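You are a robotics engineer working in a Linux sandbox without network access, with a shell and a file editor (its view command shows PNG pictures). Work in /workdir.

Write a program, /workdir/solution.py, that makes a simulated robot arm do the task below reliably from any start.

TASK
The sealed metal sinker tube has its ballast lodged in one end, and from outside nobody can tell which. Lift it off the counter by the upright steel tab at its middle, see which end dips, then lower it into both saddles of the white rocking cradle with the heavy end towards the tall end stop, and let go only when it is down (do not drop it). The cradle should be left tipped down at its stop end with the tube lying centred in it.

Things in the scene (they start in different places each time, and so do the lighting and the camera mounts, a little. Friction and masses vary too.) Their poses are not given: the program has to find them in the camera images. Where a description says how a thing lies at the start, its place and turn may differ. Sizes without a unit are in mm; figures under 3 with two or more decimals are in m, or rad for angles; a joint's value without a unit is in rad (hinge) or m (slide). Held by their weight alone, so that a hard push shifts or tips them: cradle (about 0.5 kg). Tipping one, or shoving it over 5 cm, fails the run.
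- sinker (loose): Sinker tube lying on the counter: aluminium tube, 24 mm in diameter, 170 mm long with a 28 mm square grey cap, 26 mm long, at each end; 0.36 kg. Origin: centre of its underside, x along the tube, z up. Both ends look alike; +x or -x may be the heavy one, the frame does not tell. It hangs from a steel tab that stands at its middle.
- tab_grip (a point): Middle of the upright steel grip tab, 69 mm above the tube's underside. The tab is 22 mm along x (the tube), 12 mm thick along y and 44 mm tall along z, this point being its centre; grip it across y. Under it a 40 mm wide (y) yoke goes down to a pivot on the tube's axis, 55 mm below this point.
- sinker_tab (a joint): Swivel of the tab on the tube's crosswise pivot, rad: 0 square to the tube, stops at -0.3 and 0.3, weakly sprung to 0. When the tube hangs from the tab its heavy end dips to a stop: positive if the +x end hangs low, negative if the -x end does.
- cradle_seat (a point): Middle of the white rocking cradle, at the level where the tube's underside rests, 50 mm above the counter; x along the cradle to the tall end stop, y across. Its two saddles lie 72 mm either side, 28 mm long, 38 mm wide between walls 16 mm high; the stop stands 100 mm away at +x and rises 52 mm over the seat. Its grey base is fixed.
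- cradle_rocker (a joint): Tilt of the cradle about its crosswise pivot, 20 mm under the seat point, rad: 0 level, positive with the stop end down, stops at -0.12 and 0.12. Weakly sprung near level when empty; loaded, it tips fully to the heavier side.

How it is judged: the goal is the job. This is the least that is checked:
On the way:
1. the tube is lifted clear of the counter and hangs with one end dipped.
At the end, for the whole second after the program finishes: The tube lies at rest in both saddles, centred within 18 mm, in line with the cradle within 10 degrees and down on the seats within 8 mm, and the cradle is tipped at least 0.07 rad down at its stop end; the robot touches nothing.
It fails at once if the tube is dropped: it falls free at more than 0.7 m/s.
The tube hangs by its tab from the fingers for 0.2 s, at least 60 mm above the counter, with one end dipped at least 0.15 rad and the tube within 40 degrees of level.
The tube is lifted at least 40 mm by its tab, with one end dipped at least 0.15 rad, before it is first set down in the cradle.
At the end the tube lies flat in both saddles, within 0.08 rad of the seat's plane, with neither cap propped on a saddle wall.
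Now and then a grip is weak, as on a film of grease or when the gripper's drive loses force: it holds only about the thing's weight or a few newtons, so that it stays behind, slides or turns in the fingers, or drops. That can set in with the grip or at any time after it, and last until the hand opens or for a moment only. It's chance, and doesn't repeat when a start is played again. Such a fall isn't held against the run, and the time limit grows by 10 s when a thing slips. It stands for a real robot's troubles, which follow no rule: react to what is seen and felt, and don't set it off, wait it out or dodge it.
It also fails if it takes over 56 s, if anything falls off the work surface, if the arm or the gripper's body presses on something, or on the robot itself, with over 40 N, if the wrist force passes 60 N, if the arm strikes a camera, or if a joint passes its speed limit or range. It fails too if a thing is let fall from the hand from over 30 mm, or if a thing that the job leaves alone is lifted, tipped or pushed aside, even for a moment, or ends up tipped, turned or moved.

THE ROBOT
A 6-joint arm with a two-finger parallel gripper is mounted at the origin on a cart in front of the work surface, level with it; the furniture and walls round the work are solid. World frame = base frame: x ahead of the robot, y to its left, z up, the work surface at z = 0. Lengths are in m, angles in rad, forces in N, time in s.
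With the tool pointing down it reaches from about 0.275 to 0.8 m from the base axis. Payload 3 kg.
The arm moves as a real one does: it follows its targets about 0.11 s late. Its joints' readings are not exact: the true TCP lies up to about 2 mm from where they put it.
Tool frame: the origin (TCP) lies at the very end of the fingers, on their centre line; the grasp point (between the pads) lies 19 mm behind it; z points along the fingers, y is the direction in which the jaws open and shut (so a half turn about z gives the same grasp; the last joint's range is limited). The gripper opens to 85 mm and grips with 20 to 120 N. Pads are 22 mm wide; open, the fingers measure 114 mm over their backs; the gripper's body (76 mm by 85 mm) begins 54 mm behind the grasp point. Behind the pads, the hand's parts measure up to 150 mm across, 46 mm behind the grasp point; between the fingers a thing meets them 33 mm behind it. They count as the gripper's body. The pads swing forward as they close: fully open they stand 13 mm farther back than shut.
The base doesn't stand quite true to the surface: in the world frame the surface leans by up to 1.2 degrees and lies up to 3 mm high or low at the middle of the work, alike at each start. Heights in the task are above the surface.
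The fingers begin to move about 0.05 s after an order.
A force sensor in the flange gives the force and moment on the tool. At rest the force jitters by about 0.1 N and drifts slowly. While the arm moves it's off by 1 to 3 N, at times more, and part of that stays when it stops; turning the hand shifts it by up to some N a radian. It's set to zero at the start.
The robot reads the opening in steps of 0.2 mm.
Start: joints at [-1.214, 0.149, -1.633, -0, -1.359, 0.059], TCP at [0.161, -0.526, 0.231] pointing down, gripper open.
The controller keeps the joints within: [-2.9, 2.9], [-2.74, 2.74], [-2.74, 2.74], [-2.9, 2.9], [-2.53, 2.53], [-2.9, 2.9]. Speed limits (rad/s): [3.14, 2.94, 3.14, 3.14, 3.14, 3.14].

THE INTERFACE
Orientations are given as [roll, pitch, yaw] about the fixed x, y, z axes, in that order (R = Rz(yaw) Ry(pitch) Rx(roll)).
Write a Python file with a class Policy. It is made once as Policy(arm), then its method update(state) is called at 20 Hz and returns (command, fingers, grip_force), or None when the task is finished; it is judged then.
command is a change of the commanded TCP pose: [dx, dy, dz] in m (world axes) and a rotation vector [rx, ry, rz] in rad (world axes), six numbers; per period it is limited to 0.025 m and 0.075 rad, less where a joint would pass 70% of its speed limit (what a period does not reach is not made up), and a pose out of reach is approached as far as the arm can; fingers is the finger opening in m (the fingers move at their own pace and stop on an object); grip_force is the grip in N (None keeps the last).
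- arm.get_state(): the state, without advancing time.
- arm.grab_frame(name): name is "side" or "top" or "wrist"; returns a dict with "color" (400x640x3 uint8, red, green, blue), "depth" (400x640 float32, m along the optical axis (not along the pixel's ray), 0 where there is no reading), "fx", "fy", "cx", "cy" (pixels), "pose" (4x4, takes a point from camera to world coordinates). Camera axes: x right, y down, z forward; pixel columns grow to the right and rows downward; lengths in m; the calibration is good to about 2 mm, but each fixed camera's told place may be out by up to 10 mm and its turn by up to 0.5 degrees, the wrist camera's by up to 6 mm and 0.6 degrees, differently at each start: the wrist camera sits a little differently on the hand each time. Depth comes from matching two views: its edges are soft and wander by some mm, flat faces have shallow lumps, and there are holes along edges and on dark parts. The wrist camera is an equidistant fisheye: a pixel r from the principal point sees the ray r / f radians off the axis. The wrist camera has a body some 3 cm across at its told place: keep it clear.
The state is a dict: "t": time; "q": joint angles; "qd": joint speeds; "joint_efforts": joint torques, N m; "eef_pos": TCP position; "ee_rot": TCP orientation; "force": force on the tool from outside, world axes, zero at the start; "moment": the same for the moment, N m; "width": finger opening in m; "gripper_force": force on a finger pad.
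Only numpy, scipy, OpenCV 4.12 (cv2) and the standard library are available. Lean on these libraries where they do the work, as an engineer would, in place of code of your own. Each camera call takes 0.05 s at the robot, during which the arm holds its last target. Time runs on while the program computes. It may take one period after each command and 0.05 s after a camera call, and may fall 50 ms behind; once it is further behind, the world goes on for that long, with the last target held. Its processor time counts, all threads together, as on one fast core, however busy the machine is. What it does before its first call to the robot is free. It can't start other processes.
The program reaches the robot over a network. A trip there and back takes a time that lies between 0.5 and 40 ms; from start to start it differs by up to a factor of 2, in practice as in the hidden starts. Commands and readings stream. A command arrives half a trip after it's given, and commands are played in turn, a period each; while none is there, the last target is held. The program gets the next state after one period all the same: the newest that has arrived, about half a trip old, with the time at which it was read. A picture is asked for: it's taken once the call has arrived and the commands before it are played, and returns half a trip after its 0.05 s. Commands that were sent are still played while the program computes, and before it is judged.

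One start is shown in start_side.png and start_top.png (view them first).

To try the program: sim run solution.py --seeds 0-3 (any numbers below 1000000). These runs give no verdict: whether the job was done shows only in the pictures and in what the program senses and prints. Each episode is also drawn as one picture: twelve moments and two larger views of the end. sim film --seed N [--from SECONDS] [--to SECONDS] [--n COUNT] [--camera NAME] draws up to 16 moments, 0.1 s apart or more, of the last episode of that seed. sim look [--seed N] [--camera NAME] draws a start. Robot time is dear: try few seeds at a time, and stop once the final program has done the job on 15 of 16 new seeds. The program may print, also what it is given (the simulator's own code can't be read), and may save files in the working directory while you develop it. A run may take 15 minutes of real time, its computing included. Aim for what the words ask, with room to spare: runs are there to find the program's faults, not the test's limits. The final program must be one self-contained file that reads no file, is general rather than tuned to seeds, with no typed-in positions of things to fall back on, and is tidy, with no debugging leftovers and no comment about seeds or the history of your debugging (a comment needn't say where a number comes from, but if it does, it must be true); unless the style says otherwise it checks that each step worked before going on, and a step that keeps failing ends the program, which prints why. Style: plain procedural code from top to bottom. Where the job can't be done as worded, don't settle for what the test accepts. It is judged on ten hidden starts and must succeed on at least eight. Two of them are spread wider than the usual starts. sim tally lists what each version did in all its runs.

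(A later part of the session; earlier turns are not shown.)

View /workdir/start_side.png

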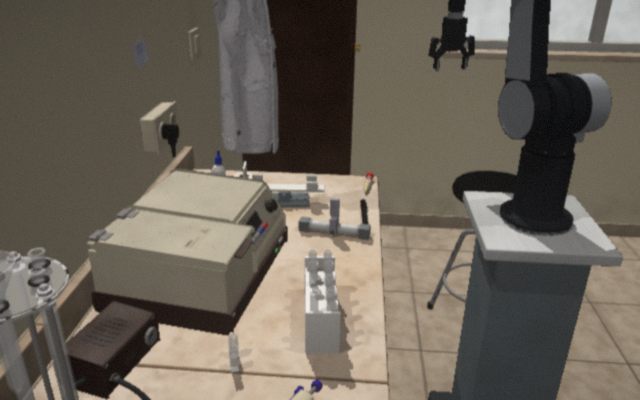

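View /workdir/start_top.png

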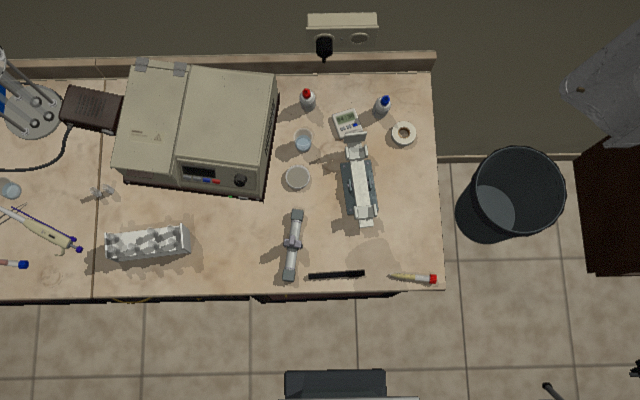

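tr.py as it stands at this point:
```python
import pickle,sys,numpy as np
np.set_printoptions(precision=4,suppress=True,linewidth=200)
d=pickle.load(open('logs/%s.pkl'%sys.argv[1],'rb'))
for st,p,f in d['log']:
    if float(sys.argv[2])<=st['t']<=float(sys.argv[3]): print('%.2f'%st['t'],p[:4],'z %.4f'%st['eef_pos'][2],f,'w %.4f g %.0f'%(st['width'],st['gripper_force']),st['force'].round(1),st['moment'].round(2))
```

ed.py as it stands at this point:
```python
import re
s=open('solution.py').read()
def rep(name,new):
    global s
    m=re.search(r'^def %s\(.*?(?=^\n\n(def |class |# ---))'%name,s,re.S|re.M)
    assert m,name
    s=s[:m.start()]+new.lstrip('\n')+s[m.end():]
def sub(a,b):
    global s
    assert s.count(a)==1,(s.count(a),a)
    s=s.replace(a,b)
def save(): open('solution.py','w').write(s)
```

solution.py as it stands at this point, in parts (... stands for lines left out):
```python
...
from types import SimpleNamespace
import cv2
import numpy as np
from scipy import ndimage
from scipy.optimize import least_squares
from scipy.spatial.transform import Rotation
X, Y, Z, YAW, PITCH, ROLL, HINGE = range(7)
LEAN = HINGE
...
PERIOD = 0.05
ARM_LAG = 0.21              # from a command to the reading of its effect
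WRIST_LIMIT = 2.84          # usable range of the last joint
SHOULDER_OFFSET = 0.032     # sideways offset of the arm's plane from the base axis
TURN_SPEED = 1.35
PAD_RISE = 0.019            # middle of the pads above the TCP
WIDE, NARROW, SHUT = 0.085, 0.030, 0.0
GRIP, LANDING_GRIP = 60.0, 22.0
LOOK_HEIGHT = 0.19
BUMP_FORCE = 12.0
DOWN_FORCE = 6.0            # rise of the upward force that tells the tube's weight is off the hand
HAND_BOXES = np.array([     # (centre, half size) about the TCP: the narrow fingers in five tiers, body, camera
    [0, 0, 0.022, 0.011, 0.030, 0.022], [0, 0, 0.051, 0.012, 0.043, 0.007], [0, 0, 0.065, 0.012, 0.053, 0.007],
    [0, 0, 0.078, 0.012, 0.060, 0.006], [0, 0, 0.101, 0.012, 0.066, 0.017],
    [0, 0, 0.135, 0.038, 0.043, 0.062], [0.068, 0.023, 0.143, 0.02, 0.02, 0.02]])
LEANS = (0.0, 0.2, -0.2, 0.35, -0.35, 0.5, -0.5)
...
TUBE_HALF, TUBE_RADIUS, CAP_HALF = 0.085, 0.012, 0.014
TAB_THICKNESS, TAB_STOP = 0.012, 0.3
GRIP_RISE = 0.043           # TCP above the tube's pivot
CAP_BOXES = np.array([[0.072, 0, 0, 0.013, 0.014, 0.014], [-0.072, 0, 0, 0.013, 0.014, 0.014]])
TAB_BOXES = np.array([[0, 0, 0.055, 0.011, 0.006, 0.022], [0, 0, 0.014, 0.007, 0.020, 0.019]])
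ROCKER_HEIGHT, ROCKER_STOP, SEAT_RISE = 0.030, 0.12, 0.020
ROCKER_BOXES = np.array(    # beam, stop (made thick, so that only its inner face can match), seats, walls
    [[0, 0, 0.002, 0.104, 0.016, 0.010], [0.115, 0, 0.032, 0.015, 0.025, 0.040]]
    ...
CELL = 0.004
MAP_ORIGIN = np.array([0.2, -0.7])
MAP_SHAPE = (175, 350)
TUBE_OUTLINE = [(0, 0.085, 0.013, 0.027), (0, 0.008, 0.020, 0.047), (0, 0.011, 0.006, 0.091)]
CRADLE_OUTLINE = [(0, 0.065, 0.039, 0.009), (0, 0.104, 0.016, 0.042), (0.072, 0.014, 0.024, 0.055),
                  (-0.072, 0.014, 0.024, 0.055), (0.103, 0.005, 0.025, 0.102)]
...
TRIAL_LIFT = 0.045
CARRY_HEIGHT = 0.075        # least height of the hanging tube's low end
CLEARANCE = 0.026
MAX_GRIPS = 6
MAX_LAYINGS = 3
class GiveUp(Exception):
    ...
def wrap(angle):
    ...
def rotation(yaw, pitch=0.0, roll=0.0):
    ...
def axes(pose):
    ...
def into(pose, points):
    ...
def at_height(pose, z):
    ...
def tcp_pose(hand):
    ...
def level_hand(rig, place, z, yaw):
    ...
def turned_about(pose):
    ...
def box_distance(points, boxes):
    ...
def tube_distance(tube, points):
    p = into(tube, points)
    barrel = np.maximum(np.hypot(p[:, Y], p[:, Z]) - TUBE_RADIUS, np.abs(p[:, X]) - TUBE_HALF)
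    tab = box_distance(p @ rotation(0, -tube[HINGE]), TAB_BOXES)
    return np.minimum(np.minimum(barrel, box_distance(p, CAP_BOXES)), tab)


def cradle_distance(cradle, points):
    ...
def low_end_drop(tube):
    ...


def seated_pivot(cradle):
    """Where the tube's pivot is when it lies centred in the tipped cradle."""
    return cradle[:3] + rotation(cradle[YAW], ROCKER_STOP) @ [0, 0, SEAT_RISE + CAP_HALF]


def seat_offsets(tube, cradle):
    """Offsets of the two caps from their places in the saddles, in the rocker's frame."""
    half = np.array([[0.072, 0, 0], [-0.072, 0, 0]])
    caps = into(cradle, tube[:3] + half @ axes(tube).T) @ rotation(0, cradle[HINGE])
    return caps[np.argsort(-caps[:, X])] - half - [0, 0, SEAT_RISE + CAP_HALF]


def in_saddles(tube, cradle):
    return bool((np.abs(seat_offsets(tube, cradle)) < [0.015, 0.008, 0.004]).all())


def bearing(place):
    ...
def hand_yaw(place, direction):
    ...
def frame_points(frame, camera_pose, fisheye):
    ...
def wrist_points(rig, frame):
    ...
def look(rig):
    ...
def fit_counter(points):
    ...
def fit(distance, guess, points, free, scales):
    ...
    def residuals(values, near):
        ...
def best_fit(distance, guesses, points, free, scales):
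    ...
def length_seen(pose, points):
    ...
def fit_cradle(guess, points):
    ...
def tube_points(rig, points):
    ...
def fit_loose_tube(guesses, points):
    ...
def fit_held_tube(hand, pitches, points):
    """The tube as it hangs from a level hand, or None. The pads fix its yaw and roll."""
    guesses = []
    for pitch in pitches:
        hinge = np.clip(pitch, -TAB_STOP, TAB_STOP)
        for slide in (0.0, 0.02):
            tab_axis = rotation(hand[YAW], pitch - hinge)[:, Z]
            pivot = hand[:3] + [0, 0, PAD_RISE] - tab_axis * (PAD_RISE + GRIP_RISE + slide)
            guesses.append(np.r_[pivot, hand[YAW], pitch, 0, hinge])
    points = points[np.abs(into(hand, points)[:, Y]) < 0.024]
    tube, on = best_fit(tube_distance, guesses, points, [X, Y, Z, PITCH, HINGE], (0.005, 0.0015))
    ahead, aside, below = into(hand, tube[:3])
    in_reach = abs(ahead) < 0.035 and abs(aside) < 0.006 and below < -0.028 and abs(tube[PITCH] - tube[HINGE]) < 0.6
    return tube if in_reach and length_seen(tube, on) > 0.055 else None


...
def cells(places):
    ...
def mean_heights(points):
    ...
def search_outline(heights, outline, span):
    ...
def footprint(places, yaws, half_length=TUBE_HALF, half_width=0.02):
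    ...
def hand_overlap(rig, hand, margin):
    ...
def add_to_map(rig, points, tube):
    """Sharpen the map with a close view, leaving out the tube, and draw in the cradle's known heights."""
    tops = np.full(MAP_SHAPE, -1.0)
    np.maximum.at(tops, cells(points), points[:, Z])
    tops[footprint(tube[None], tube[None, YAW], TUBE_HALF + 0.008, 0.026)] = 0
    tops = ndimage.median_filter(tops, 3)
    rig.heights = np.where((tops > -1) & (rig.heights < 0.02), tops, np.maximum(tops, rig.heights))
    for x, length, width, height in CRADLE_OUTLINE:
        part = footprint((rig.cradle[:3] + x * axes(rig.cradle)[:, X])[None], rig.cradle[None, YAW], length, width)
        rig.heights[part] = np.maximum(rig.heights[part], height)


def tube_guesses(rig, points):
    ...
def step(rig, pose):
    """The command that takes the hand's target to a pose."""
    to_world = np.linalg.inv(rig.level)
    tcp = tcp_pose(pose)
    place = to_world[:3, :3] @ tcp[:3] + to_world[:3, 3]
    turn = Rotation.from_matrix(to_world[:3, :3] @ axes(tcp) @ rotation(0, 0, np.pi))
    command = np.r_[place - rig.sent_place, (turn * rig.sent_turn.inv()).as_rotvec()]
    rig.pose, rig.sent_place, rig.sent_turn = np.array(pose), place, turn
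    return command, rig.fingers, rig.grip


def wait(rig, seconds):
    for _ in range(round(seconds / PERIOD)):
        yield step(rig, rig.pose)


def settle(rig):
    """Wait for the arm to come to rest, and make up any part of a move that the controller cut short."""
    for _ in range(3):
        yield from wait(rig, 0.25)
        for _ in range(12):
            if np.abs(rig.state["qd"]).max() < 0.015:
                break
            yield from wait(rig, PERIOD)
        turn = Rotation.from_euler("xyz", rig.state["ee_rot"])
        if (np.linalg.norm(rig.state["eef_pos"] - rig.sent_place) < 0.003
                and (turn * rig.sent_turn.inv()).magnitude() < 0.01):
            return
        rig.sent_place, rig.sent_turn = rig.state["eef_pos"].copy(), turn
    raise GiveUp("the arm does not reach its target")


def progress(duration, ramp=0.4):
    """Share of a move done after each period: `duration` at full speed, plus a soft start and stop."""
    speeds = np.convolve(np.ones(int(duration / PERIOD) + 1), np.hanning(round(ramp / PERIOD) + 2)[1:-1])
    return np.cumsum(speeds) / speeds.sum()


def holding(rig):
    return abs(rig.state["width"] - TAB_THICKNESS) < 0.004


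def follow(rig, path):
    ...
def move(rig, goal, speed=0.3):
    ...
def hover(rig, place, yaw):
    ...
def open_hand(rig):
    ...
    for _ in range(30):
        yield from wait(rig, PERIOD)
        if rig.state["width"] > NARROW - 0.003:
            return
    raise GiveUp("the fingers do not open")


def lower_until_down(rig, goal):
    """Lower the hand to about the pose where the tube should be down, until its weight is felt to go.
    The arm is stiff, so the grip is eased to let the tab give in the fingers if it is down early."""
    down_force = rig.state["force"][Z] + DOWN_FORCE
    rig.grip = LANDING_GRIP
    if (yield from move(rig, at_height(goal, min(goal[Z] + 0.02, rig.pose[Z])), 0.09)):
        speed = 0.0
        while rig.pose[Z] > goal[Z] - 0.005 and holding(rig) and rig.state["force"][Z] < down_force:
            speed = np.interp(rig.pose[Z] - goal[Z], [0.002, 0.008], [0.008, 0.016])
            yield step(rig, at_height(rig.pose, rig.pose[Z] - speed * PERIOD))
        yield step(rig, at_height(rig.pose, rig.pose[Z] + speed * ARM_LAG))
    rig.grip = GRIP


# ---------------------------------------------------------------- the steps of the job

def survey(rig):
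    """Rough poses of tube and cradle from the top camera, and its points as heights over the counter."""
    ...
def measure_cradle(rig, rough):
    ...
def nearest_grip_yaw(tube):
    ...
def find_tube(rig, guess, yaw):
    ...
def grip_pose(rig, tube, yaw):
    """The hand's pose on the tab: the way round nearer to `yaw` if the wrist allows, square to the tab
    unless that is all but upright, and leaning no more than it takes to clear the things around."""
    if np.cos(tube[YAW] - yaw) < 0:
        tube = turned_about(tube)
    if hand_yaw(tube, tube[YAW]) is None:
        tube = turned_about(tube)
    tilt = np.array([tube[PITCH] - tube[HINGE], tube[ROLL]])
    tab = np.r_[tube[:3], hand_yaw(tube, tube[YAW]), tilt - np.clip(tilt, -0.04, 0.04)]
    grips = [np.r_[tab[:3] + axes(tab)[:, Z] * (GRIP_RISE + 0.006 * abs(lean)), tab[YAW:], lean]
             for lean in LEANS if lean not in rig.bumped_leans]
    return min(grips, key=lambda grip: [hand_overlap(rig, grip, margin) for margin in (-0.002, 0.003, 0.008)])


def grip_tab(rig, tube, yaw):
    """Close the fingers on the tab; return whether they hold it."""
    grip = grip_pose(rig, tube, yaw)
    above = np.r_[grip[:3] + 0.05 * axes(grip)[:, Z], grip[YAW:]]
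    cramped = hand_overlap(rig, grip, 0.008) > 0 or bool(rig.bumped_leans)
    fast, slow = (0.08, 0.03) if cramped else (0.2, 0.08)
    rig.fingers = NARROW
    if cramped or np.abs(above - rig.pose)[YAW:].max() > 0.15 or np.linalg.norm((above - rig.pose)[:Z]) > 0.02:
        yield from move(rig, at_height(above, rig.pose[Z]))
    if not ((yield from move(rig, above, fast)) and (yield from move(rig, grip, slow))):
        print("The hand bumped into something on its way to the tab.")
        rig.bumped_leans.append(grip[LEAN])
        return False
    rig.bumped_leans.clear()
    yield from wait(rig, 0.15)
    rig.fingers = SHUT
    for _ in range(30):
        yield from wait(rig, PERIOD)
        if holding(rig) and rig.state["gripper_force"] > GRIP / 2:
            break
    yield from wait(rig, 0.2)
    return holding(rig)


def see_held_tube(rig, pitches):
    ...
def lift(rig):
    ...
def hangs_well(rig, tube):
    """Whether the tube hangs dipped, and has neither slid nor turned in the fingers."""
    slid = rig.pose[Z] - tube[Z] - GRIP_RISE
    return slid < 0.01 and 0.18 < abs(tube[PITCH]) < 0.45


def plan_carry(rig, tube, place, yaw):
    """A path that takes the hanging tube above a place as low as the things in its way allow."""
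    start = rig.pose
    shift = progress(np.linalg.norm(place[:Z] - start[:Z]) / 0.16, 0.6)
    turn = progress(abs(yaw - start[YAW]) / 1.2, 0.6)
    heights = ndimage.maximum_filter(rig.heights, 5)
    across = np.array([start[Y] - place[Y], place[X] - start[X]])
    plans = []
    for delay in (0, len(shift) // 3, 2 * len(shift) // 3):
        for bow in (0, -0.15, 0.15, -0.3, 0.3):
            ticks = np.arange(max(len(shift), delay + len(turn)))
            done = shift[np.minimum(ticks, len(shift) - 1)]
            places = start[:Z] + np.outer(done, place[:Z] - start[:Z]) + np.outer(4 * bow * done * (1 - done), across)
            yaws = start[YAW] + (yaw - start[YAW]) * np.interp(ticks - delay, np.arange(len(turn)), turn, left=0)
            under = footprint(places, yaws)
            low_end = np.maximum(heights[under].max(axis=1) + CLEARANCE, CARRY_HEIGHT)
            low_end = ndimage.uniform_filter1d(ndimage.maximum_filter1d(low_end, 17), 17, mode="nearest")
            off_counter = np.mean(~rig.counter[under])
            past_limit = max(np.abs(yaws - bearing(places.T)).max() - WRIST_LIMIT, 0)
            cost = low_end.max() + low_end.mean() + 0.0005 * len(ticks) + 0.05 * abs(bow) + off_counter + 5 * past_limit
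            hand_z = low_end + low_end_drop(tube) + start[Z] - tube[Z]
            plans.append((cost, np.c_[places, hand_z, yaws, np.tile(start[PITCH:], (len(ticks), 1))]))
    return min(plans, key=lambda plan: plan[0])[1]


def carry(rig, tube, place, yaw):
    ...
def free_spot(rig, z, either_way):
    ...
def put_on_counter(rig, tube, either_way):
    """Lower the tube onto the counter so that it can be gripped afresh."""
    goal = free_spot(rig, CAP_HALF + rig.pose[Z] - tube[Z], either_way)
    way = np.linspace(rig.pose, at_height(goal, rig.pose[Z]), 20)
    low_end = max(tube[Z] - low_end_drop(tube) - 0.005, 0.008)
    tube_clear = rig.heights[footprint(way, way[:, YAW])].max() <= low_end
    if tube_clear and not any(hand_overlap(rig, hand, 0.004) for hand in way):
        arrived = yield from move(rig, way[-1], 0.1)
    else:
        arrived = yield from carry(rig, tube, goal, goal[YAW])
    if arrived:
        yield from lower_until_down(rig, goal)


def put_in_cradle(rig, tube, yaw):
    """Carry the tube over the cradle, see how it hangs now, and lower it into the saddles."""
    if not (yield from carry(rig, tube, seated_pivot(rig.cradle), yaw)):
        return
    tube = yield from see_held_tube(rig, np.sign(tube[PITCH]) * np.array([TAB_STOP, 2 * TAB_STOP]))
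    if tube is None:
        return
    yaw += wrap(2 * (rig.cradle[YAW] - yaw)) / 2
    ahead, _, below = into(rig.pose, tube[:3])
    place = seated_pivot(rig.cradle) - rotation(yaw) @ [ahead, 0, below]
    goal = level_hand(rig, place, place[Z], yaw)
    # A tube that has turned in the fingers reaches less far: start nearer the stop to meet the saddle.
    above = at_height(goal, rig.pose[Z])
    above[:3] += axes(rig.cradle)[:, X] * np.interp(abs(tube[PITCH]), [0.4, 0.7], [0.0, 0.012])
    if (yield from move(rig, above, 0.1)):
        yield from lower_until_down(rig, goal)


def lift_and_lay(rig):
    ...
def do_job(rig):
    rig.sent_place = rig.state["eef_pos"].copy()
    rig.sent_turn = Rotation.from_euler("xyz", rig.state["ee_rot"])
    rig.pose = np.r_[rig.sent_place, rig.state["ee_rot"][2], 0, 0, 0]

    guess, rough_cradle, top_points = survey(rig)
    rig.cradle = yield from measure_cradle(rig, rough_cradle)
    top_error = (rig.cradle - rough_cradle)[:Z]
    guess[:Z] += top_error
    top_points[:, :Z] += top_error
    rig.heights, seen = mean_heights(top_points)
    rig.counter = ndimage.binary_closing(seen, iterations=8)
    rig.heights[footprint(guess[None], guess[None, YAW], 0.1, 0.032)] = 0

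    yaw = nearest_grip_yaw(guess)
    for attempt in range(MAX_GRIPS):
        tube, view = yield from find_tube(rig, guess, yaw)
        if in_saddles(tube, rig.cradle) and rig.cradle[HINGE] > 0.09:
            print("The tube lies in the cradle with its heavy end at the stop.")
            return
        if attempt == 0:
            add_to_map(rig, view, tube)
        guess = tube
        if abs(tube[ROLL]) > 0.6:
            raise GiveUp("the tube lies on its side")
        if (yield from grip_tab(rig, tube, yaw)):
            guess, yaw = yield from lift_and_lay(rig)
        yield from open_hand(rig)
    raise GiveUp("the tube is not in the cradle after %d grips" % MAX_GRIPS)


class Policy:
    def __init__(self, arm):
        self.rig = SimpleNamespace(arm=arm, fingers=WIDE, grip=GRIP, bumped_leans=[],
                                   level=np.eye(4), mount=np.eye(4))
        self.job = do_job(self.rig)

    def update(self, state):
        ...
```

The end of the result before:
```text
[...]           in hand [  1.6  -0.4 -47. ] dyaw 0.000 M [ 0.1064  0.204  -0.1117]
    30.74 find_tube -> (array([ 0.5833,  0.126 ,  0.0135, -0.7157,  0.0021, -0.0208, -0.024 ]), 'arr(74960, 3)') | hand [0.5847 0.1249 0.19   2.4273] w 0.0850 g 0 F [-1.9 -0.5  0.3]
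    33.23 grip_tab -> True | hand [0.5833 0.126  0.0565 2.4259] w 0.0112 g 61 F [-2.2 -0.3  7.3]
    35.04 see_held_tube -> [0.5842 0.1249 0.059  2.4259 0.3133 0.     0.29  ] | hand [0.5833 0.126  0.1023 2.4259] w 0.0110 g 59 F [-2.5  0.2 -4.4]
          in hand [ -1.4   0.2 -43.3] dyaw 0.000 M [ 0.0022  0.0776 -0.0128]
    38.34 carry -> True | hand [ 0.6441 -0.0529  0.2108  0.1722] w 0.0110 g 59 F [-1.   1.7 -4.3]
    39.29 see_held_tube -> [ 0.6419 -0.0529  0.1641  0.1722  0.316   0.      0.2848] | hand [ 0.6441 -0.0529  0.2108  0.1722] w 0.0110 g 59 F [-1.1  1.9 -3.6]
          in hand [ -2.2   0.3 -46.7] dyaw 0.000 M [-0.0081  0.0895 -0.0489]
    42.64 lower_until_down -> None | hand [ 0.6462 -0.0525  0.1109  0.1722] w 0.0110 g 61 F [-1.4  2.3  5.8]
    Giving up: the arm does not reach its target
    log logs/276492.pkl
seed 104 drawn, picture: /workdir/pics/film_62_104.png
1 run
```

```bash
cd /workdir; python3 tr.py 276492 37.6 39.4 | awk 'NR%2'; python3 - <<'E'
import pickle,numpy as np
np.set_printoptions(precision=4,suppress=True,linewidth=200)
d=pickle.load(open('logs/276492.pkl','rb'))
for st,p,f in d['log']:
    if st['t']>42.3 or 37.9<st['t']<39.3: print('%.2f'%st['t'],p[:4],st['eef_pos'],st['ee_rot'],'%.3f'%abs(st['qd']).max(),st['force'].round(1),round(st['gripper_force']))
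print(d['rig']['level'])
E
```

```text
37.64 [ 0.6441 -0.0529  0.2108  0.617 ] z 0.2080 0.0 w 0.0110 g 59 [-1.8  0.8 -4.9] [-0.1   0.07 -0.04]
37.74 [ 0.6441 -0.0529  0.2108  0.4984] z 0.2119 0.0 w 0.0110 g 59 [-1.5  0.9 -4.2] [-0.07  0.09 -0.03]
37.84 [ 0.6441 -0.0529  0.2108  0.3828] z 0.2144 0.0 w 0.0110 g 59 [-1.4  1.3 -2.8] [-0.05  0.11 -0.03]
37.94 [ 0.6441 -0.0529  0.2108  0.2834] z 0.2149 0.0 w 0.0110 g 59 [-1.   2.  -3.9] [-0.04  0.09 -0.03]
38.04 [ 0.6441 -0.0529  0.2108  0.2151] z 0.2149 0.0 w 0.0110 g 59 [-1.1  1.3 -3.8] [-0.04  0.1  -0.04]
38.14 [ 0.6441 -0.0529  0.2108  0.1817] z 0.2148 0.0 w 0.0110 g 59 [-1.1  1.2 -3.5] [-0.04  0.11 -0.03]
38.24 [ 0.6441 -0.0529  0.2108  0.1727] z 0.2149 0.0 w 0.0110 g 59 [-0.5 -0.1 -4. ] [-0.01  0.1  -0.01]
38.34 [ 0.6441 -0.0529  0.2108  0.1722] z 0.2149 0.0 w 0.0110 g 59 [-1.   1.7 -4.3] [-0.02  0.1  -0.06]
38.44 [ 0.6441 -0.0529  0.2108  0.1722] z 0.2149 0.0 w 0.0110 g 59 [-0.4  1.4 -3.8] [ 0.    0.1  -0.02]
38.54 [ 0.6441 -0.0529  0.2108  0.1722] z 0.2149 0.0 w 0.0110 g 59 [-0.6  1.6 -3.9] [-0.01  0.11 -0.03]
38.64 [ 0.6441 -0.0529  0.2108  0.1722] z 0.2149 0.0 w 0.0110 g 59 [-0.9  1.9 -3.8] [-0.01  0.12 -0.04]
38.74 [ 0.6441 -0.0529  0.2108  0.1722] z 0.2127 0.0 w 0.0110 g 59 [-1.   2.  -3.1] [-0.02  0.12 -0.03]
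38.84 [ 0.6441 -0.0529  0.2108  0.1722] z 0.2093 0.0 w 0.0110 g 59 [-0.1  2.2 -3.4] [-0.04  0.12 -0.02]
39.29 [ 0.6441 -0.0529  0.2108  0.1722] z 0.2082 0.0 w 0.0110 g 59 [-1.1  1.9 -3.6] [-0.02  0.09 -0.05]
39.39 [ 0.6447 -0.0528  0.2108  0.1722] z 0.2082 0.0 w 0.0110 g 59 [-0.9  2.2 -3.8] [-0.03  0.1  -0.04]
37.94 [ 0.6441 -0.0529  0.2108  0.2834] [ 0.6418 -0.0561  0.2149] [ 3.1392 -0.0194  0.4947] 1.147 [-1.   2.  -3.9] 59
37.99 [ 0.6441 -0.0529  0.2108  0.2447] [ 0.6417 -0.0561  0.2149] [ 3.1404 -0.0193  0.4373] 1.108 [-1.1  2.  -3.5] 59
38.04 [ 0.6441 -0.0529  0.2108  0.2151] [ 0.6417 -0.056   0.2149] [ 3.1415 -0.0193  0.3826] 1.037 [-1.1  1.3 -3.8] 59
38.09 [ 0.6441 -0.0529  0.2108  0.1944] [ 0.6417 -0.056   0.2149] [-3.1407 -0.0192  0.3325] 0.929 [-0.2  0.7 -3.8] 59
38.14 [ 0.6441 -0.0529  0.2108  0.1817] [ 0.6417 -0.056   0.2148] [-3.1399 -0.0192  0.2886] 0.794 [-1.1  1.2 -3.5] 59
38.19 [ 0.6441 -0.0529  0.2108  0.1752] [ 0.6417 -0.056   0.2149] [-3.1392 -0.0191  0.2523] 0.635 [-0.9  1.6 -4. ] 59
38.24 [ 0.6441 -0.0529  0.2108  0.1727] [ 0.6417 -0.056   0.2149] [-3.1387 -0.019   0.224 ] 0.473 [-0.5 -0.1 -4. ] 59
38.29 [ 0.6441 -0.0529  0.2108  0.1722] [ 0.6417 -0.056   0.2149] [-3.1383 -0.019   0.2037] 0.327 [-0.9  1.6 -4.9] 59
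38.34 [ 0.6441 -0.0529  0.2108  0.1722] [ 0.6417 -0.056   0.2149] [-3.138  -0.0189  0.1903] 0.206 [-1.   1.7 -4.3] 59
38.39 [ 0.6441 -0.0529  0.2108  0.1722] [ 0.6417 -0.056   0.2149] [-3.1379 -0.0189  0.1822] 0.115 [-0.6  1.4 -4.1] 59
38.44 [ 0.6441 -0.0529  0.2108  0.1722] [ 0.6417 -0.056   0.2149] [-3.1378 -0.0189  0.1779] 0.060 [-0.4  1.4 -3.8] 59
38.49 [ 0.6441 -0.0529  0.2108  0.1722] [ 0.6417 -0.056   0.2149] [-3.1377 -0.0189  0.1757] 0.029 [-0.6  1.6 -4.3] 59
38.54 [ 0.6441 -0.0529  0.2108  0.1722] [ 0.6417 -0.056   0.2149] [-3.1377 -0.0189  0.1746] 0.015 [-0.6  1.6 -3.9] 59
38.59 [ 0.6441 -0.0529  0.2108  0.1722] [ 0.6417 -0.056   0.2149] [-3.1377 -0.0189  0.1741] 0.006 [-0.7  1.6 -3.9] 59
38.64 [ 0.6441 -0.0529  0.2108  0.1722] [ 0.6417 -0.056   0.2149] [-3.1377 -0.0189  0.1739] 0.004 [-0.9  1.9 -3.8] 59
38.69 [ 0.6441 -0.0529  0.2108  0.1722] [ 0.6417 -0.0559  0.2143] [-3.1371 -0.0182  0.1736] 0.032 [-0.9  1.1 -2.8] 59
38.74 [ 0.6441 -0.0529  0.2108  0.1722] [ 0.6415 -0.0552  0.2127] [-3.1343 -0.0164  0.1727] 0.058 [-1.   2.  -3.1] 59
38.79 [ 0.6441 -0.0529  0.2108  0.1722] [ 0.6413 -0.0548  0.2107] [-3.1315 -0.014   0.1715] 0.051 [-0.8  2.5 -3.1] 59
38.84 [ 0.6441 -0.0529  0.2108  0.1722] [ 0.6411 -0.0548  0.2093] [-3.1303 -0.0121  0.1707] 0.034 [-0.1  2.2 -3.4] 59
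38.89 [ 0.6441 -0.0529  0.2108  0.1722] [ 0.641  -0.055   0.2086] [-3.1299 -0.011   0.1702] 0.015 [-0.9  1.2 -3.6] 59
39.29 [ 0.6441 -0.0529  0.2108  0.1722] [ 0.6409 -0.0549  0.2082] [-3.1289 -0.0108  0.1697] 0.002 [-1.1  1.9 -3.6] 59
42.34 [ 0.6462 -0.0525  0.1108  0.1722] [ 0.6445 -0.053   0.1099] [-3.1283 -0.0114  0.1699] 0.015 [-0.7  1.4 -1.8] 59
42.39 [ 0.6462 -0.0525  0.1104  0.1722] [ 0.6445 -0.053   0.1095] [-3.1283 -0.0114  0.1699] 0.014 [-1.   1.7 -2.1] 59
42.44 [ 0.6462 -0.0525  0.11    0.1722] [ 0.6445 -0.053   0.1091] [-3.1283 -0.0114  0.1699] 0.014 [-0.8  1.4 -2.5] 59
42.49 [ 0.6462 -0.0525  0.1096  0.1722] [ 0.6445 -0.053   0.1087] [-3.1283 -0.0114  0.1699] 0.015 [-0.6  1.  -2.5] 59
42.54 [ 0.6462 -0.0525  0.1092  0.1722] [ 0.6445 -0.053   0.1083] [-3.1283 -0.0114  0.1699] 0.011 [-0.2  1.4 -2.5] 59
42.59 [ 0.6462 -0.0525  0.1109  0.1722] [ 0.6445 -0.053   0.1079] [-3.1283 -0.0114  0.1699] 0.012 [-1.   2.   2.4] 60
42.64 [ 0.6462 -0.0525  0.1109  0.1722] [ 0.6446 -0.053   0.1079] [-3.1284 -0.0117  0.1699] 0.006 [-1.4  2.3  5.8] 61
42.69 [ 0.6462 -0.0525  0.1109  0.1722] [ 0.6447 -0.053   0.1079] [-3.1284 -0.0119  0.1699] 0.002 [-1.   2.   5.6] 61
42.74 [ 0.6462 -0.0525  0.1109  0.1722] [ 0.6447 -0.053   0.1079] [-3.1284 -0.0119  0.1699] 0.002 [-0.8  1.9  5.7] 61
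42.79 [ 0.6462 -0.0525  0.1109  0.1722] [ 0.6447 -0.053   0.1079] [-3.1284 -0.0119  0.1699] 0.002 [-1.   1.8  5.9] 61
42.84 [ 0.6462 -0.0525  0.1109  0.1722] [ 0.6447 -0.053   0.1079] [-3.1284 -0.0119  0.1699] 0.001 [-0.9  2.   5.7] 61
42.89 [ 0.6462 -0.0525  0.1109  0.1722] [ 0.6447 -0.053   0.1079] [-3.1284 -0.0119  0.1699] 0.001 [-0.8  2.1  5.7] 61
42.94 [ 0.6462 -0.0525  0.1109  0.1722] [ 0.6447 -0.053   0.1079] [-3.1284 -0.0119  0.1699] 0.001 [-1.3  1.9  5.9] 61
42.99 [ 0.6462 -0.0525  0.1109  0.1722] [ 0.6447 -0.053   0.1079] [-3.1284 -0.0119  0.1699] 0.002 [-1.   2.   5.6] 61
43.04 [ 0.6462 -0.0525  0.1109  0.1722] [ 0.6447 -0.0528  0.1079] [-3.1285 -0.0119  0.1704] 0.012 [0.2 1.3 4.6] 60
43.09 [ 0.6462 -0.0525  0.1109  0.1722] [ 0.6448 -0.0528  0.1079] [-3.1296 -0.0116  0.1714] 0.028 [-0.4  2.   2. ] 60
43.14 [ 0.6462 -0.0525  0.1109  0.1722] [ 0.6448 -0.0528  0.1079] [-3.1306 -0.0113  0.1722] 0.015 [-0.4  2.4  0.2] 60
43.19 [ 0.6462 -0.0525  0.1109  0.1722] [ 0.6448 -0.0528  0.1079] [-3.1311 -0.0112  0.1727] 0.011 [ 0.1  2.3 -0.9] 60
43.24 [ 0.6462 -0.0525  0.1109  0.1722] [ 0.6446 -0.053   0.1081] [-3.1316 -0.0112  0.1729] 0.033 [ 0.2  2.4 -3. ] 59
43.29 [ 0.6462 -0.0525  0.1109  0.1722] [ 0.6445 -0.0533  0.1092] [-3.1328 -0.0124  0.1733] 0.067 [-0.8  2.2 -2.8] 59
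43.34 [ 0.6462 -0.0525  0.1109  0.1722] [ 0.6447 -0.0536  0.1112] [-3.1344 -0.0148  0.1738] 0.066 [-0.3  1.4 -2.6] 59
43.39 [ 0.6462 -0.0525  0.1109  0.1722] [ 0.6449 -0.0538  0.113 ] [-3.1354 -0.0167  0.174 ] 0.045 [-0.   1.3 -3.5] 59
43.44 [ 0.6462 -0.0525  0.1109  0.1722] [ 0.6448 -0.0539  0.1141] [-3.1357 -0.0172  0.1741] 0.026 [-1.   1.2 -3.4] 59
43.49 [ 0.6462 -0.0525  0.1109  0.1722] [ 0.6448 -0.0539  0.1147] [-3.1359 -0.0173  0.1742] 0.009 [-1.   1.1 -3.1] 59
[[ 0.9999 -0.0001  0.0129  0.    ]
 [-0.0001  0.9999  0.0107  0.    ]
 [-0.0129 -0.0107  0.9999  0.0072]
 [ 0.      0.      0.      1.    ]]
```

```bash
cd /workdir; python3 - <<'E'
import ed
from ed import rep,sub
rep('settle','''
def settle(rig):
    """Wait for the arm to come to rest, and make up any part of a move that the controller cut short.
    Friction in the joints leaves the hand a few mm high or low, which is left alone."""
    for _ in range(4):
        yield from wait(rig, 0.25)
        for _ in range(12):
            if np.abs(rig.state["qd"]).max() < 0.015:
                break
            yield from wait(rig, PERIOD)
        turn = Rotation.from_euler("xyz", rig.state["ee_rot"])
        error = rig.state["eef_pos"] - rig.sent_place
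        if np.hypot(*error[:Z]) < 0.0035 and abs(error[Z]) < 0.008 and (turn * rig.sent_turn.inv()).magnitude() < 0.022:
            return
        rig.sent_place, rig.sent_turn = rig.state["eef_pos"].copy(), turn
    raise GiveUp("the arm does not reach its target")


def rise_over(rig, tube):
    """How far the hand, by the arm's readings, stands above the tube's pivot."""
    return rig.pose[Z] + rig.state["eef_pos"][Z] - rig.sent_place[Z] - tube[Z]
''')
sub("slid = rig.pose[Z] - tube[Z] - GRIP_RISE","slid = rise_over(rig, tube) - GRIP_RISE")
sub("CAP_HALF + rig.pose[Z] - tube[Z], either_way","CAP_HALF + rise_over(rig, tube), either_way")
sub('''    ahead, _, below = into(rig.pose, tube[:3])
    place = seated_pivot(rig.cradle) - rotation(yaw) @ [ahead, 0, below]
''','''    ahead = into(rig.pose, tube[:3])[X]
    place = seated_pivot(rig.cradle) + rotation(yaw) @ [-ahead, 0, rise_over(rig, tube)]
''')
sub('''            low_end = ndimage.uniform_filter1d(ndimage.maximum_filter1d(low_end, 17), 17, mode="nearest")
''','''            low_end = ndimage.convolve1d(ndimage.maximum_filter1d(low_end, len(ramp)), ramp, mode="nearest")
''')
sub('''    plans = []
''','''    ramp = np.hanning(23) / np.hanning(23).sum()
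    plans = []
''')
sub('''            cost = low_end.max() + low_end.mean() + 0.0005 * len(ticks) + 0.05 * abs(bow) + off_counter + 5 * past_limit
''','''            cost = low_end.max() + low_end.mean() + 0.0005 * len(ticks) + 0.05 * abs(bow) + off_counter + 5 * past_limit
''')
rep('lower_until_down','''
def lower_until_down(rig, goal):
    """Lower the hand to about the pose where the tube should be down, until its weight is felt to go.
    The arm is stiff, so it goes slowly from as high as a tube sliding in the fingers could touch down."""
    down_force = rig.state["force"][Z] + DOWN_FORCE
    if not (yield from move(rig, at_height(goal, min(goal[Z] + 0.034, rig.pose[Z])), 0.12)):
        return
    speed = 0.0
    while rig.pose[Z] > goal[Z] - 0.005 and holding(rig) and rig.state["force"][Z] < down_force:
        speed = np.interp(rig.pose[Z] - goal[Z], [0.002, 0.008], [0.008, 0.018])
        yield step(rig, at_height(rig.pose, rig.pose[Z] - speed * PERIOD))
    yield step(rig, at_height(rig.pose, rig.pose[Z] + speed * ARM_LAG))
''')
sub("GRIP, LANDING_GRIP = 60.0, 22.0","GRIP_FORCE = 50.0")
sub("rig.fingers, rig.grip","rig.fingers, GRIP_FORCE")
sub("> GRIP / 2","> GRIP_FORCE / 2")
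sub("grip=GRIP, bumped_leans=[],\n                                   level","bumped_leans=[], level")
sub('''    tab = box_distance(p @ rotation(0, -tube[HINGE]), TAB_BOXES)''','''    tab = box_distance(p @ rotation(0, -np.clip(tube[HINGE], -1.1 * TAB_STOP, 1.1 * TAB_STOP)), TAB_BOXES)''')
sub(" and abs(tube[PITCH] - tube[HINGE]) < 0.6","")
sub("abs(ahead) < 0.035","abs(ahead) < 0.032")
rep('seat_offsets','''
def dip_to_stop(tube, cradle):
    """The tube's slope along the cradle, positive with the end at the stop low."""
    return tube[PITCH] * np.sign(np.cos(tube[YAW] - cradle[YAW]))


def seat_offsets(tube, cradle):
    """Offsets of the two caps from their places in the saddles, with the rocker following the tube's slope."""
    tilt = np.clip(dip_to_stop(tube, cradle), -ROCKER_STOP, ROCKER_STOP)
    half = np.array([[0.072, 0, 0], [-0.072, 0, 0]])
    caps = into(cradle, tube[:3] + half @ axes(tube).T) @ rotation(0, tilt)
    return caps[np.argsort(-caps[:, X])] - half - [0, 0, SEAT_RISE + CAP_HALF]
''')
sub("and rig.cradle[HINGE] > 0.09","and dip_to_stop(tube, rig.cradle) > 0.09")
sub("[0.4, 0.7], [0.0, 0.012]","[0.4, 0.7], [0.0, 0.014]")
sub("tilt = np.array([tube[PITCH] - tube[HINGE], tube[ROLL]])","tilt = np.array([tube[PITCH] - np.clip(tube[HINGE], -TAB_STOP, TAB_STOP), tube[ROLL]])")
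ed.save()
E
awk 'length>120{print FILENAME": "FNR}' solution.py; cat solution.py dbg_tail.py > dbg.py
(cat dbg.py; cat <<'E'
_l=lower_until_down; _n=[0]
def lower_until_down(rig,goal):
    _n[0]+=1
    return (yield from _l(rig,at_height(goal,goal[2]-(0.028 if _n[0]==1 else 0))))
E
) > t3.py
(sim run t3.py --seeds 2; sim run dbg.py --seeds 104; sim run dbg.py --seeds 200-205) > out.txt; grep -E "^seed.*(ran|stop)|peaks|seat offs|The |Giving|Error|Traceback|in hand|free_spot" out.txt| cut -c1-150
```

```text
seed 2: ran (22.17 s, 2.06 s of it while the program computed)
  peaks (forces smoothed over 0.04 s; joint_speed as a share of its limit): {'wrist_N': 25.18, 'joint_speed': 0.42}
          in hand [ -2.3  -0.  -43. ] dyaw 0.000 M [0.0075 0.1061 0.0032]
          in hand [ -1.5  -0.7 -42.9] dyaw 0.000 M [-0.0289  0.0917  0.0058]
          in hand [ -2.2  -1.8 -43.8] dyaw 0.000 M [ 0.058   1.2342 -0.008 ]
          seat offs mm [[1.1, -1.6, -0.4], [1.1, -1.2, -0.2]] tilt 0.121
    The tube lies in the cradle with its heavy end at the stop.
seed 104: ran (47.03 s, 2.94 s of it while the program computed)
  peaks (forces smoothed over 0.04 s; joint_speed as a share of its limit): {'wrist_N': 19.18, 'joint_speed': 0.47}
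    The hand bumped into something on its way to the tab.
          in hand [  0.2   0.8 -46.8] dyaw 0.000 M [-0.0193 -0.7245 -0.0292]
    22.57 free_spot -> [ 0.5838  0.1258  0.0617 -0.7138  0.      0.      0.5   ] | hand [ 0.6038  0.1458  0.1044 -0.7138] w 0.0112 g 53 F [ 0.2  0.7 -
          in hand [  1.6  -0.7 -47. ] dyaw 0.000 M [ 0.1405  0.1937 -0.1177]
          in hand [ -0.7  -0.2 -43.4] dyaw 0.000 M [0.0096 0.097  0.009 ]
          in hand [ -1.1  -0.7 -42.3] dyaw 0.000 M [-0.0297  0.116  -0.0246]
          in hand [ -1.6  -0.3 -43.4] dyaw 0.000 M [ 0.0342  0.2835 -0.0283]
          seat offs mm [[2.0, -0.0, -0.2], [2.0, -0.3, -0.1]] tilt 0.125
    The tube lies in the cradle with its heavy end at the stop.
seed 200: ran (23.66 s, 2.2 s of it while the program computed)
  peaks (forces smoothed over 0.04 s; joint_speed as a share of its limit): {'wrist_N': 8.98, 'joint_speed': 0.43}
          in hand [ -0.2   0.3 -42.6] dyaw 0.000 M [0.0188 0.0977 0.0033]
          in hand [  0.6  -1.8 -41.6] dyaw 0.000 M [-0.0249  0.0956  0.0033]
          in hand [ -1.   -0.2 -42.7] dyaw 0.000 M [-0.1487  0.3682  0.0151]
          seat offs mm [[-0.2, 0.2, -0.1], [-0.2, -0.2, 0.2]] tilt 0.122
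    The tube lies in the cradle with its heavy end at the stop.
seed 201: ran (24.12 s, 2.12 s of it while the program computed)
  peaks (forces smoothed over 0.04 s; joint_speed as a share of its limit): {'wrist_N': 8.04, 'joint_speed': 0.48}
          in hand [ -1.1  -0.5 -43.6] dyaw 0.000 M [-0.0015  0.0852 -0.0015]
          in hand [ -1.4  -0.8 -43.2] dyaw 0.000 M [-0.0137  0.0803  0.0153]
          in hand [ -2.3  -0.9 -43.8] dyaw 0.000 M [0.0636 0.3692 0.0153]
          seat offs mm [[1.4, -0.8, -0.3], [1.4, -0.3, -0.2]] tilt 0.123
    The tube lies in the cradle with its heavy end at the stop.
seed 202: ran (26.62 s, 2.63 s of it while the program computed)
  peaks (forces smoothed over 0.04 s; joint_speed as a share of its limit): {'wrist_N': 8.48, 'joint_speed': 0.47}
          in hand [ -0.7  -0.3 -43.5] dyaw 0.000 M [-0.0004 -0.0875 -0.0233]
          in hand [ -0.9   0.5 -43.2] dyaw 0.000 M [ 0.0243 -0.0906  0.0007]
          in hand [ -1.8  -0.  -43.6] dyaw 0.000 M [ 0.7814  0.0763 -0.0255]
          seat offs mm [[0.0, 0.9, 0.0], [0.0, 0.7, 0.1]] tilt 0.124
    The tube lies in the cradle with its heavy end at the stop.
seed 203: ran (25.17 s, 2.54 s of it while the program computed)
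  peaks (forces smoothed over 0.04 s; joint_speed as a share of its limit): {'wrist_N': 7.86, 'joint_speed': 0.49}
          in hand [ -0.9  -0.2 -43.4] dyaw 0.000 M [ 0.0045 -0.0836 -0.0215]
          in hand [ -0.1   0.7 -42.6] dyaw 0.000 M [ 0.0829 -0.1115 -0.0095]
          in hand [ -1.2   0.1 -43.6] dyaw 0.000 M [-0.1397 -0.3198 -0.0069]
          seat offs mm [[0.8, -0.4, -0.2], [0.8, 0.3, 0.1]] tilt 0.118
    The tube lies in the cradle with its heavy end at the stop.
seed 204: ran (23.51 s, 2.28 s of it while the program computed)
  peaks (forces smoothed over 0.04 s; joint_speed as a share of its limit): {'wrist_N': 7.94, 'joint_speed': 0.63}
          in hand [ -0.3   0.2 -42.9] dyaw 0.000 M [-0.039   0.1054  0.0026]
          in hand [  0.2   0.1 -42.5] dyaw 0.000 M [-0.0658  0.1021 -0.0022]
          in hand [ -0.1   0.  -43.3] dyaw 0.000 M [ 0.2368  0.289  -0.0061]
          seat offs mm [[1.1, 0.4, -0.2], [1.1, -0.3, 0.1]] tilt 0.124
    The tube lies in the cradle with its heavy end at the stop.
seed 205: ran (24.42 s, 2.18 s of it while the program computed)
  peaks (forces smoothed over 0.04 s; joint_speed as a share of its limit): {'wrist_N': 7.11, 'joint_speed': 0.48}
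          in hand [ -0.4  -0.3 -42.9] dyaw 0.000 M [ 0.0361  0.1373 -0.058 ]
          in hand [ -0.5  -0.7 -43. ] dyaw 0.000 M [0.0129 0.1437 0.0204]
          in hand [ -0.4  -0.1 -43.1] dyaw 0.000 M [0.0776 0.3369 0.0025]
          seat offs mm [[0.8, 0.2, -0.2], [0.8, -0.3, 0.2]] tilt 0.123
    The tube lies in the cradle with its heavy end at the stop.
```

```bash
cd /workdir; python3 - <<'E'
import ed
from ed import rep,sub
sub('''    rig.heights = np.where((tops > -1) & (rig.heights < 0.02), tops, np.maximum(tops, rig.heights))
''','''    widened = ndimage.maximum_filter(rig.heights, 3)
    seen_close = np.where(rig.heights < 0.02, tops, np.maximum(tops, rig.heights))
    rig.heights = np.where(tops > -1, seen_close, np.where(widened > 0.04, widened, rig.heights))
''')
sub('''    """Sharpen the map with a close view, leaving out the tube, and draw in the cradle's known heights."""''','''    """Sharpen the map with a close view, leaving out the tube; widen the tall things that the view misses,
    and draw in the cradle's known heights."""''')
sub('''            print("The tube lies in the cradle with its heavy end at the stop.")
''','''            print("The tube lies in both saddles, %.0f mm off centre and tipped %.2f rad down at the stop."
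                  % (1000 * np.hypot(*seat_offsets(tube, rig.cradle).mean(axis=0)[:Z]), dip_to_stop(tube, rig.cradle)))
''')
ed.save()
E
awk 'length>120{print FILENAME": "FNR}' solution.py; python3 mp.py | head -2; cat solution.py dbg_tail.py > dbg.py; sed 's/%55+14/%40+28/' inj_tail.py | cat dbg.py - > inj.py
(sim run dbg.py --seeds 104; sim run inj.py --seeds 20-25) > out.txt; grep -E "^seed.*(ran|stop)|peaks|DROP|The |Giving|Error|Traceback|find_tube|free_spot" out.txt| cut -c1-130
```

```text
[ 0.604       0.1457      0.0595     -0.71249265  0.          0.
  0.5       ] [(54, 76), (53, 77), (35, 68), (36, 66), (22, 64), (19, 43), (22, 68)]
seed 104: ran (41.3 s, 2.4 s of it while the program computed)
  peaks (forces smoothed over 0.04 s; joint_speed as a share of its limit): {'wrist_N': 9.02, 'joint_speed': 0.47}
     9.42 find_tube -> (array([ 0.6045,  0.1457,  0.0135,  2.4345, -0.0012,  0.0149, -0.0337]), 'arr(85062, 3)') | hand [ 0.604   
    16.02 free_spot -> [ 0.6045  0.1257  0.0618 -0.7071  0.      0.      0.5   ] | hand [ 0.6045  0.1457  0.1045 -0.7071] w 0.0110
    24.57 find_tube -> (array([ 0.6032,  0.1259,  0.0135, -0.7108,  0.0022, -0.0019, -0.0117]), 'arr(76329, 3)') | hand [0.6045 0.
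    39.75 find_tube -> (array([ 0.646 , -0.0525,  0.0635,  0.1695,  0.1204, -0.0114, -0.0157]), 'arr(72749, 3)') | hand [ 0.6452 -
    The tube lies in both saddles, 2 mm off centre and tipped 0.12 rad down at the stop.
seed 20: ran (34.33 s, 3.23 s of it while the program computed)
  peaks (forces smoothed over 0.04 s; joint_speed as a share of its limit): {'wrist_N': 8.5, 'joint_speed': 0.65}
     8.17 find_tube -> (array([0.4846, 0.2285, 0.0128, 0.5058, 0.0038, 0.0116, 0.0252]), 'arr(65811, 3)') | hand [0.4773 0.2338 0.
    DROP at 15.5833 [ 0.5395 -0.1027  0.2039 -2.0402  0.      0.      0.    ]
    The tube slipped from the fingers.
    17.53 find_tube -> (array([ 0.5365, -0.0983,  0.0356,  0.988 ,  0.2716, -0.0233, -0.0271]), 'arr(43240, 3)') | hand [ 0.5476 -
    32.78 find_tube -> (array([ 0.5494, -0.1609,  0.0633, -2.9098, -0.1197,  0.0068, -0.0396]), 'arr(45856, 3)') | hand [ 0.5503 -
    The tube lies in both saddles, 4 mm off centre and tipped 0.12 rad down at the stop.
seed 21: ran (19.35 s, 2.11 s of it while the program computed)
  peaks (forces smoothed over 0.04 s; joint_speed as a share of its limit): {'wrist_N': 7.51, 'joint_speed': 0.42}
     8.30 find_tube -> (array([0.4658, 0.1956, 0.0128, 1.9891, 0.0022, 0.0119, 0.0007]), 'arr(58022, 3)') | hand [0.4618 0.2    0.
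    DROP at 15.875 [ 0.6114 -0.1323  0.2086 -0.1908  0.      0.      0.    ]
    The tube slipped from the fingers.
    17.52 find_tube -> (array([ 0.5994, -0.1705,  0.0735,  2.9501,  0.1274, -2.2997,  0.0165]), 'arr(60589, 3)') | hand [ 0.6253 -
    Giving up: the tube lies on its side
seed 22: ran (31.76 s, 2.73 s of it while the program computed)
  peaks (forces smoothed over 0.04 s; joint_speed as a share of its limit): {'wrist_N': 8.27, 'joint_speed': 0.46}
     8.09 find_tube -> (array([0.5053, 0.2423, 0.013 , 1.4968, 0.0016, 0.0147, 0.0129]), 'arr(64382, 3)') | hand [0.5044 0.2421 0.
    DROP at 14.9333 [0.5875 0.0162 0.1805 2.6096 0.     0.     0.    ]
    The tube slipped from the fingers.
    16.58 find_tube -> (array([ 0.582 ,  0.0098,  0.0139,  2.5607, -0.001 ,  0.016 , -0.0204]), 'arr(68022, 3)') | hand [ 0.6064 -
    30.23 find_tube -> (array([ 0.6233, -0.0829,  0.0639,  2.6224, -0.1217,  0.0143, -0.0359]), 'arr(65065, 3)') | hand [ 0.6241 -
    The tube lies in both saddles, 1 mm off centre and tipped 0.12 rad down at the stop.
seed 23: ran (35.02 s, 3.32 s of it while the program computed)
  peaks (forces smoothed over 0.04 s; joint_speed as a share of its limit): {'wrist_N': 8.7, 'joint_speed': 0.57}
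     8.79 find_tube -> (array([ 0.4774,  0.1927,  0.0132,  0.9585,  0.0023, -0.0109,  0.0145]), 'arr(59125, 3)') | hand [0.476  0.
    DROP at 15.4 [ 0.5851  0.0148  0.1574 -0.6094  0.      0.      0.    ]
    The tube slipped from the fingers.
    17.75 find_tube -> (array([ 0.6109,  0.0251,  0.0138,  2.7992, -0.0019,  0.0048,  0.0358]), 'arr(81056, 3)') | hand [ 0.6135 -
    33.49 find_tube -> (array([ 0.6404, -0.075 ,  0.0636, -2.8838, -0.1213,  0.0101, -0.0381]), 'arr(69296, 3)') | hand [ 0.6403 -
    The tube lies in both saddles, 1 mm off centre and tipped 0.12 rad down at the stop.
seed 24: ran (21.85 s, 2.43 s of it while the program computed)
  peaks (forces smoothed over 0.04 s; joint_speed as a share of its limit): {'wrist_N': 6.25, 'joint_speed': 0.47}
     9.67 find_tube -> (array([ 0.5209,  0.0836,  0.0132,  1.9113, -0.0012,  0.0185,  0.0051]), 'arr(75616, 3)') | hand [ 0.5168  
    DROP at 15.6667 [ 0.5034 -0.0267  0.1782 -0.4411  0.      0.      0.    ]
    The tube slipped from the fingers.
    20.00 find_tube -> (array([ 0.4784, -0.0544,  0.0241,  2.8077, -0.1075, -1.6974,  0.0324]), 'arr(64136, 3)') | hand [ 0.4792 -
    Giving up: the tube lies on its side
seed 25: ran (18.29 s, 2.23 s of it while the program computed)
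  peaks (forces smoothed over 0.04 s; joint_speed as a share of its limit): {'wrist_N': 6.67, 'joint_speed': 0.47}
     8.13 find_tube -> (array([0.4932, 0.1731, 0.013 , 1.0235, 0.0021, 0.0091, 0.0139]), 'arr(63013, 3)') | hand [0.4864 0.1803 0.
    DROP at 14.7583 [ 0.5081 -0.0453  0.2087  2.613   0.      0.      0.    ]
    The tube slipped from the fingers.
    16.46 find_tube -> (array([ 0.5021, -0.0754,  0.0703,  2.6722, -0.1214, -0.8702, -0.0028]), 'arr(58276, 3)') | hand [ 0.51   -
    Giving up: the tube lies on its side
```

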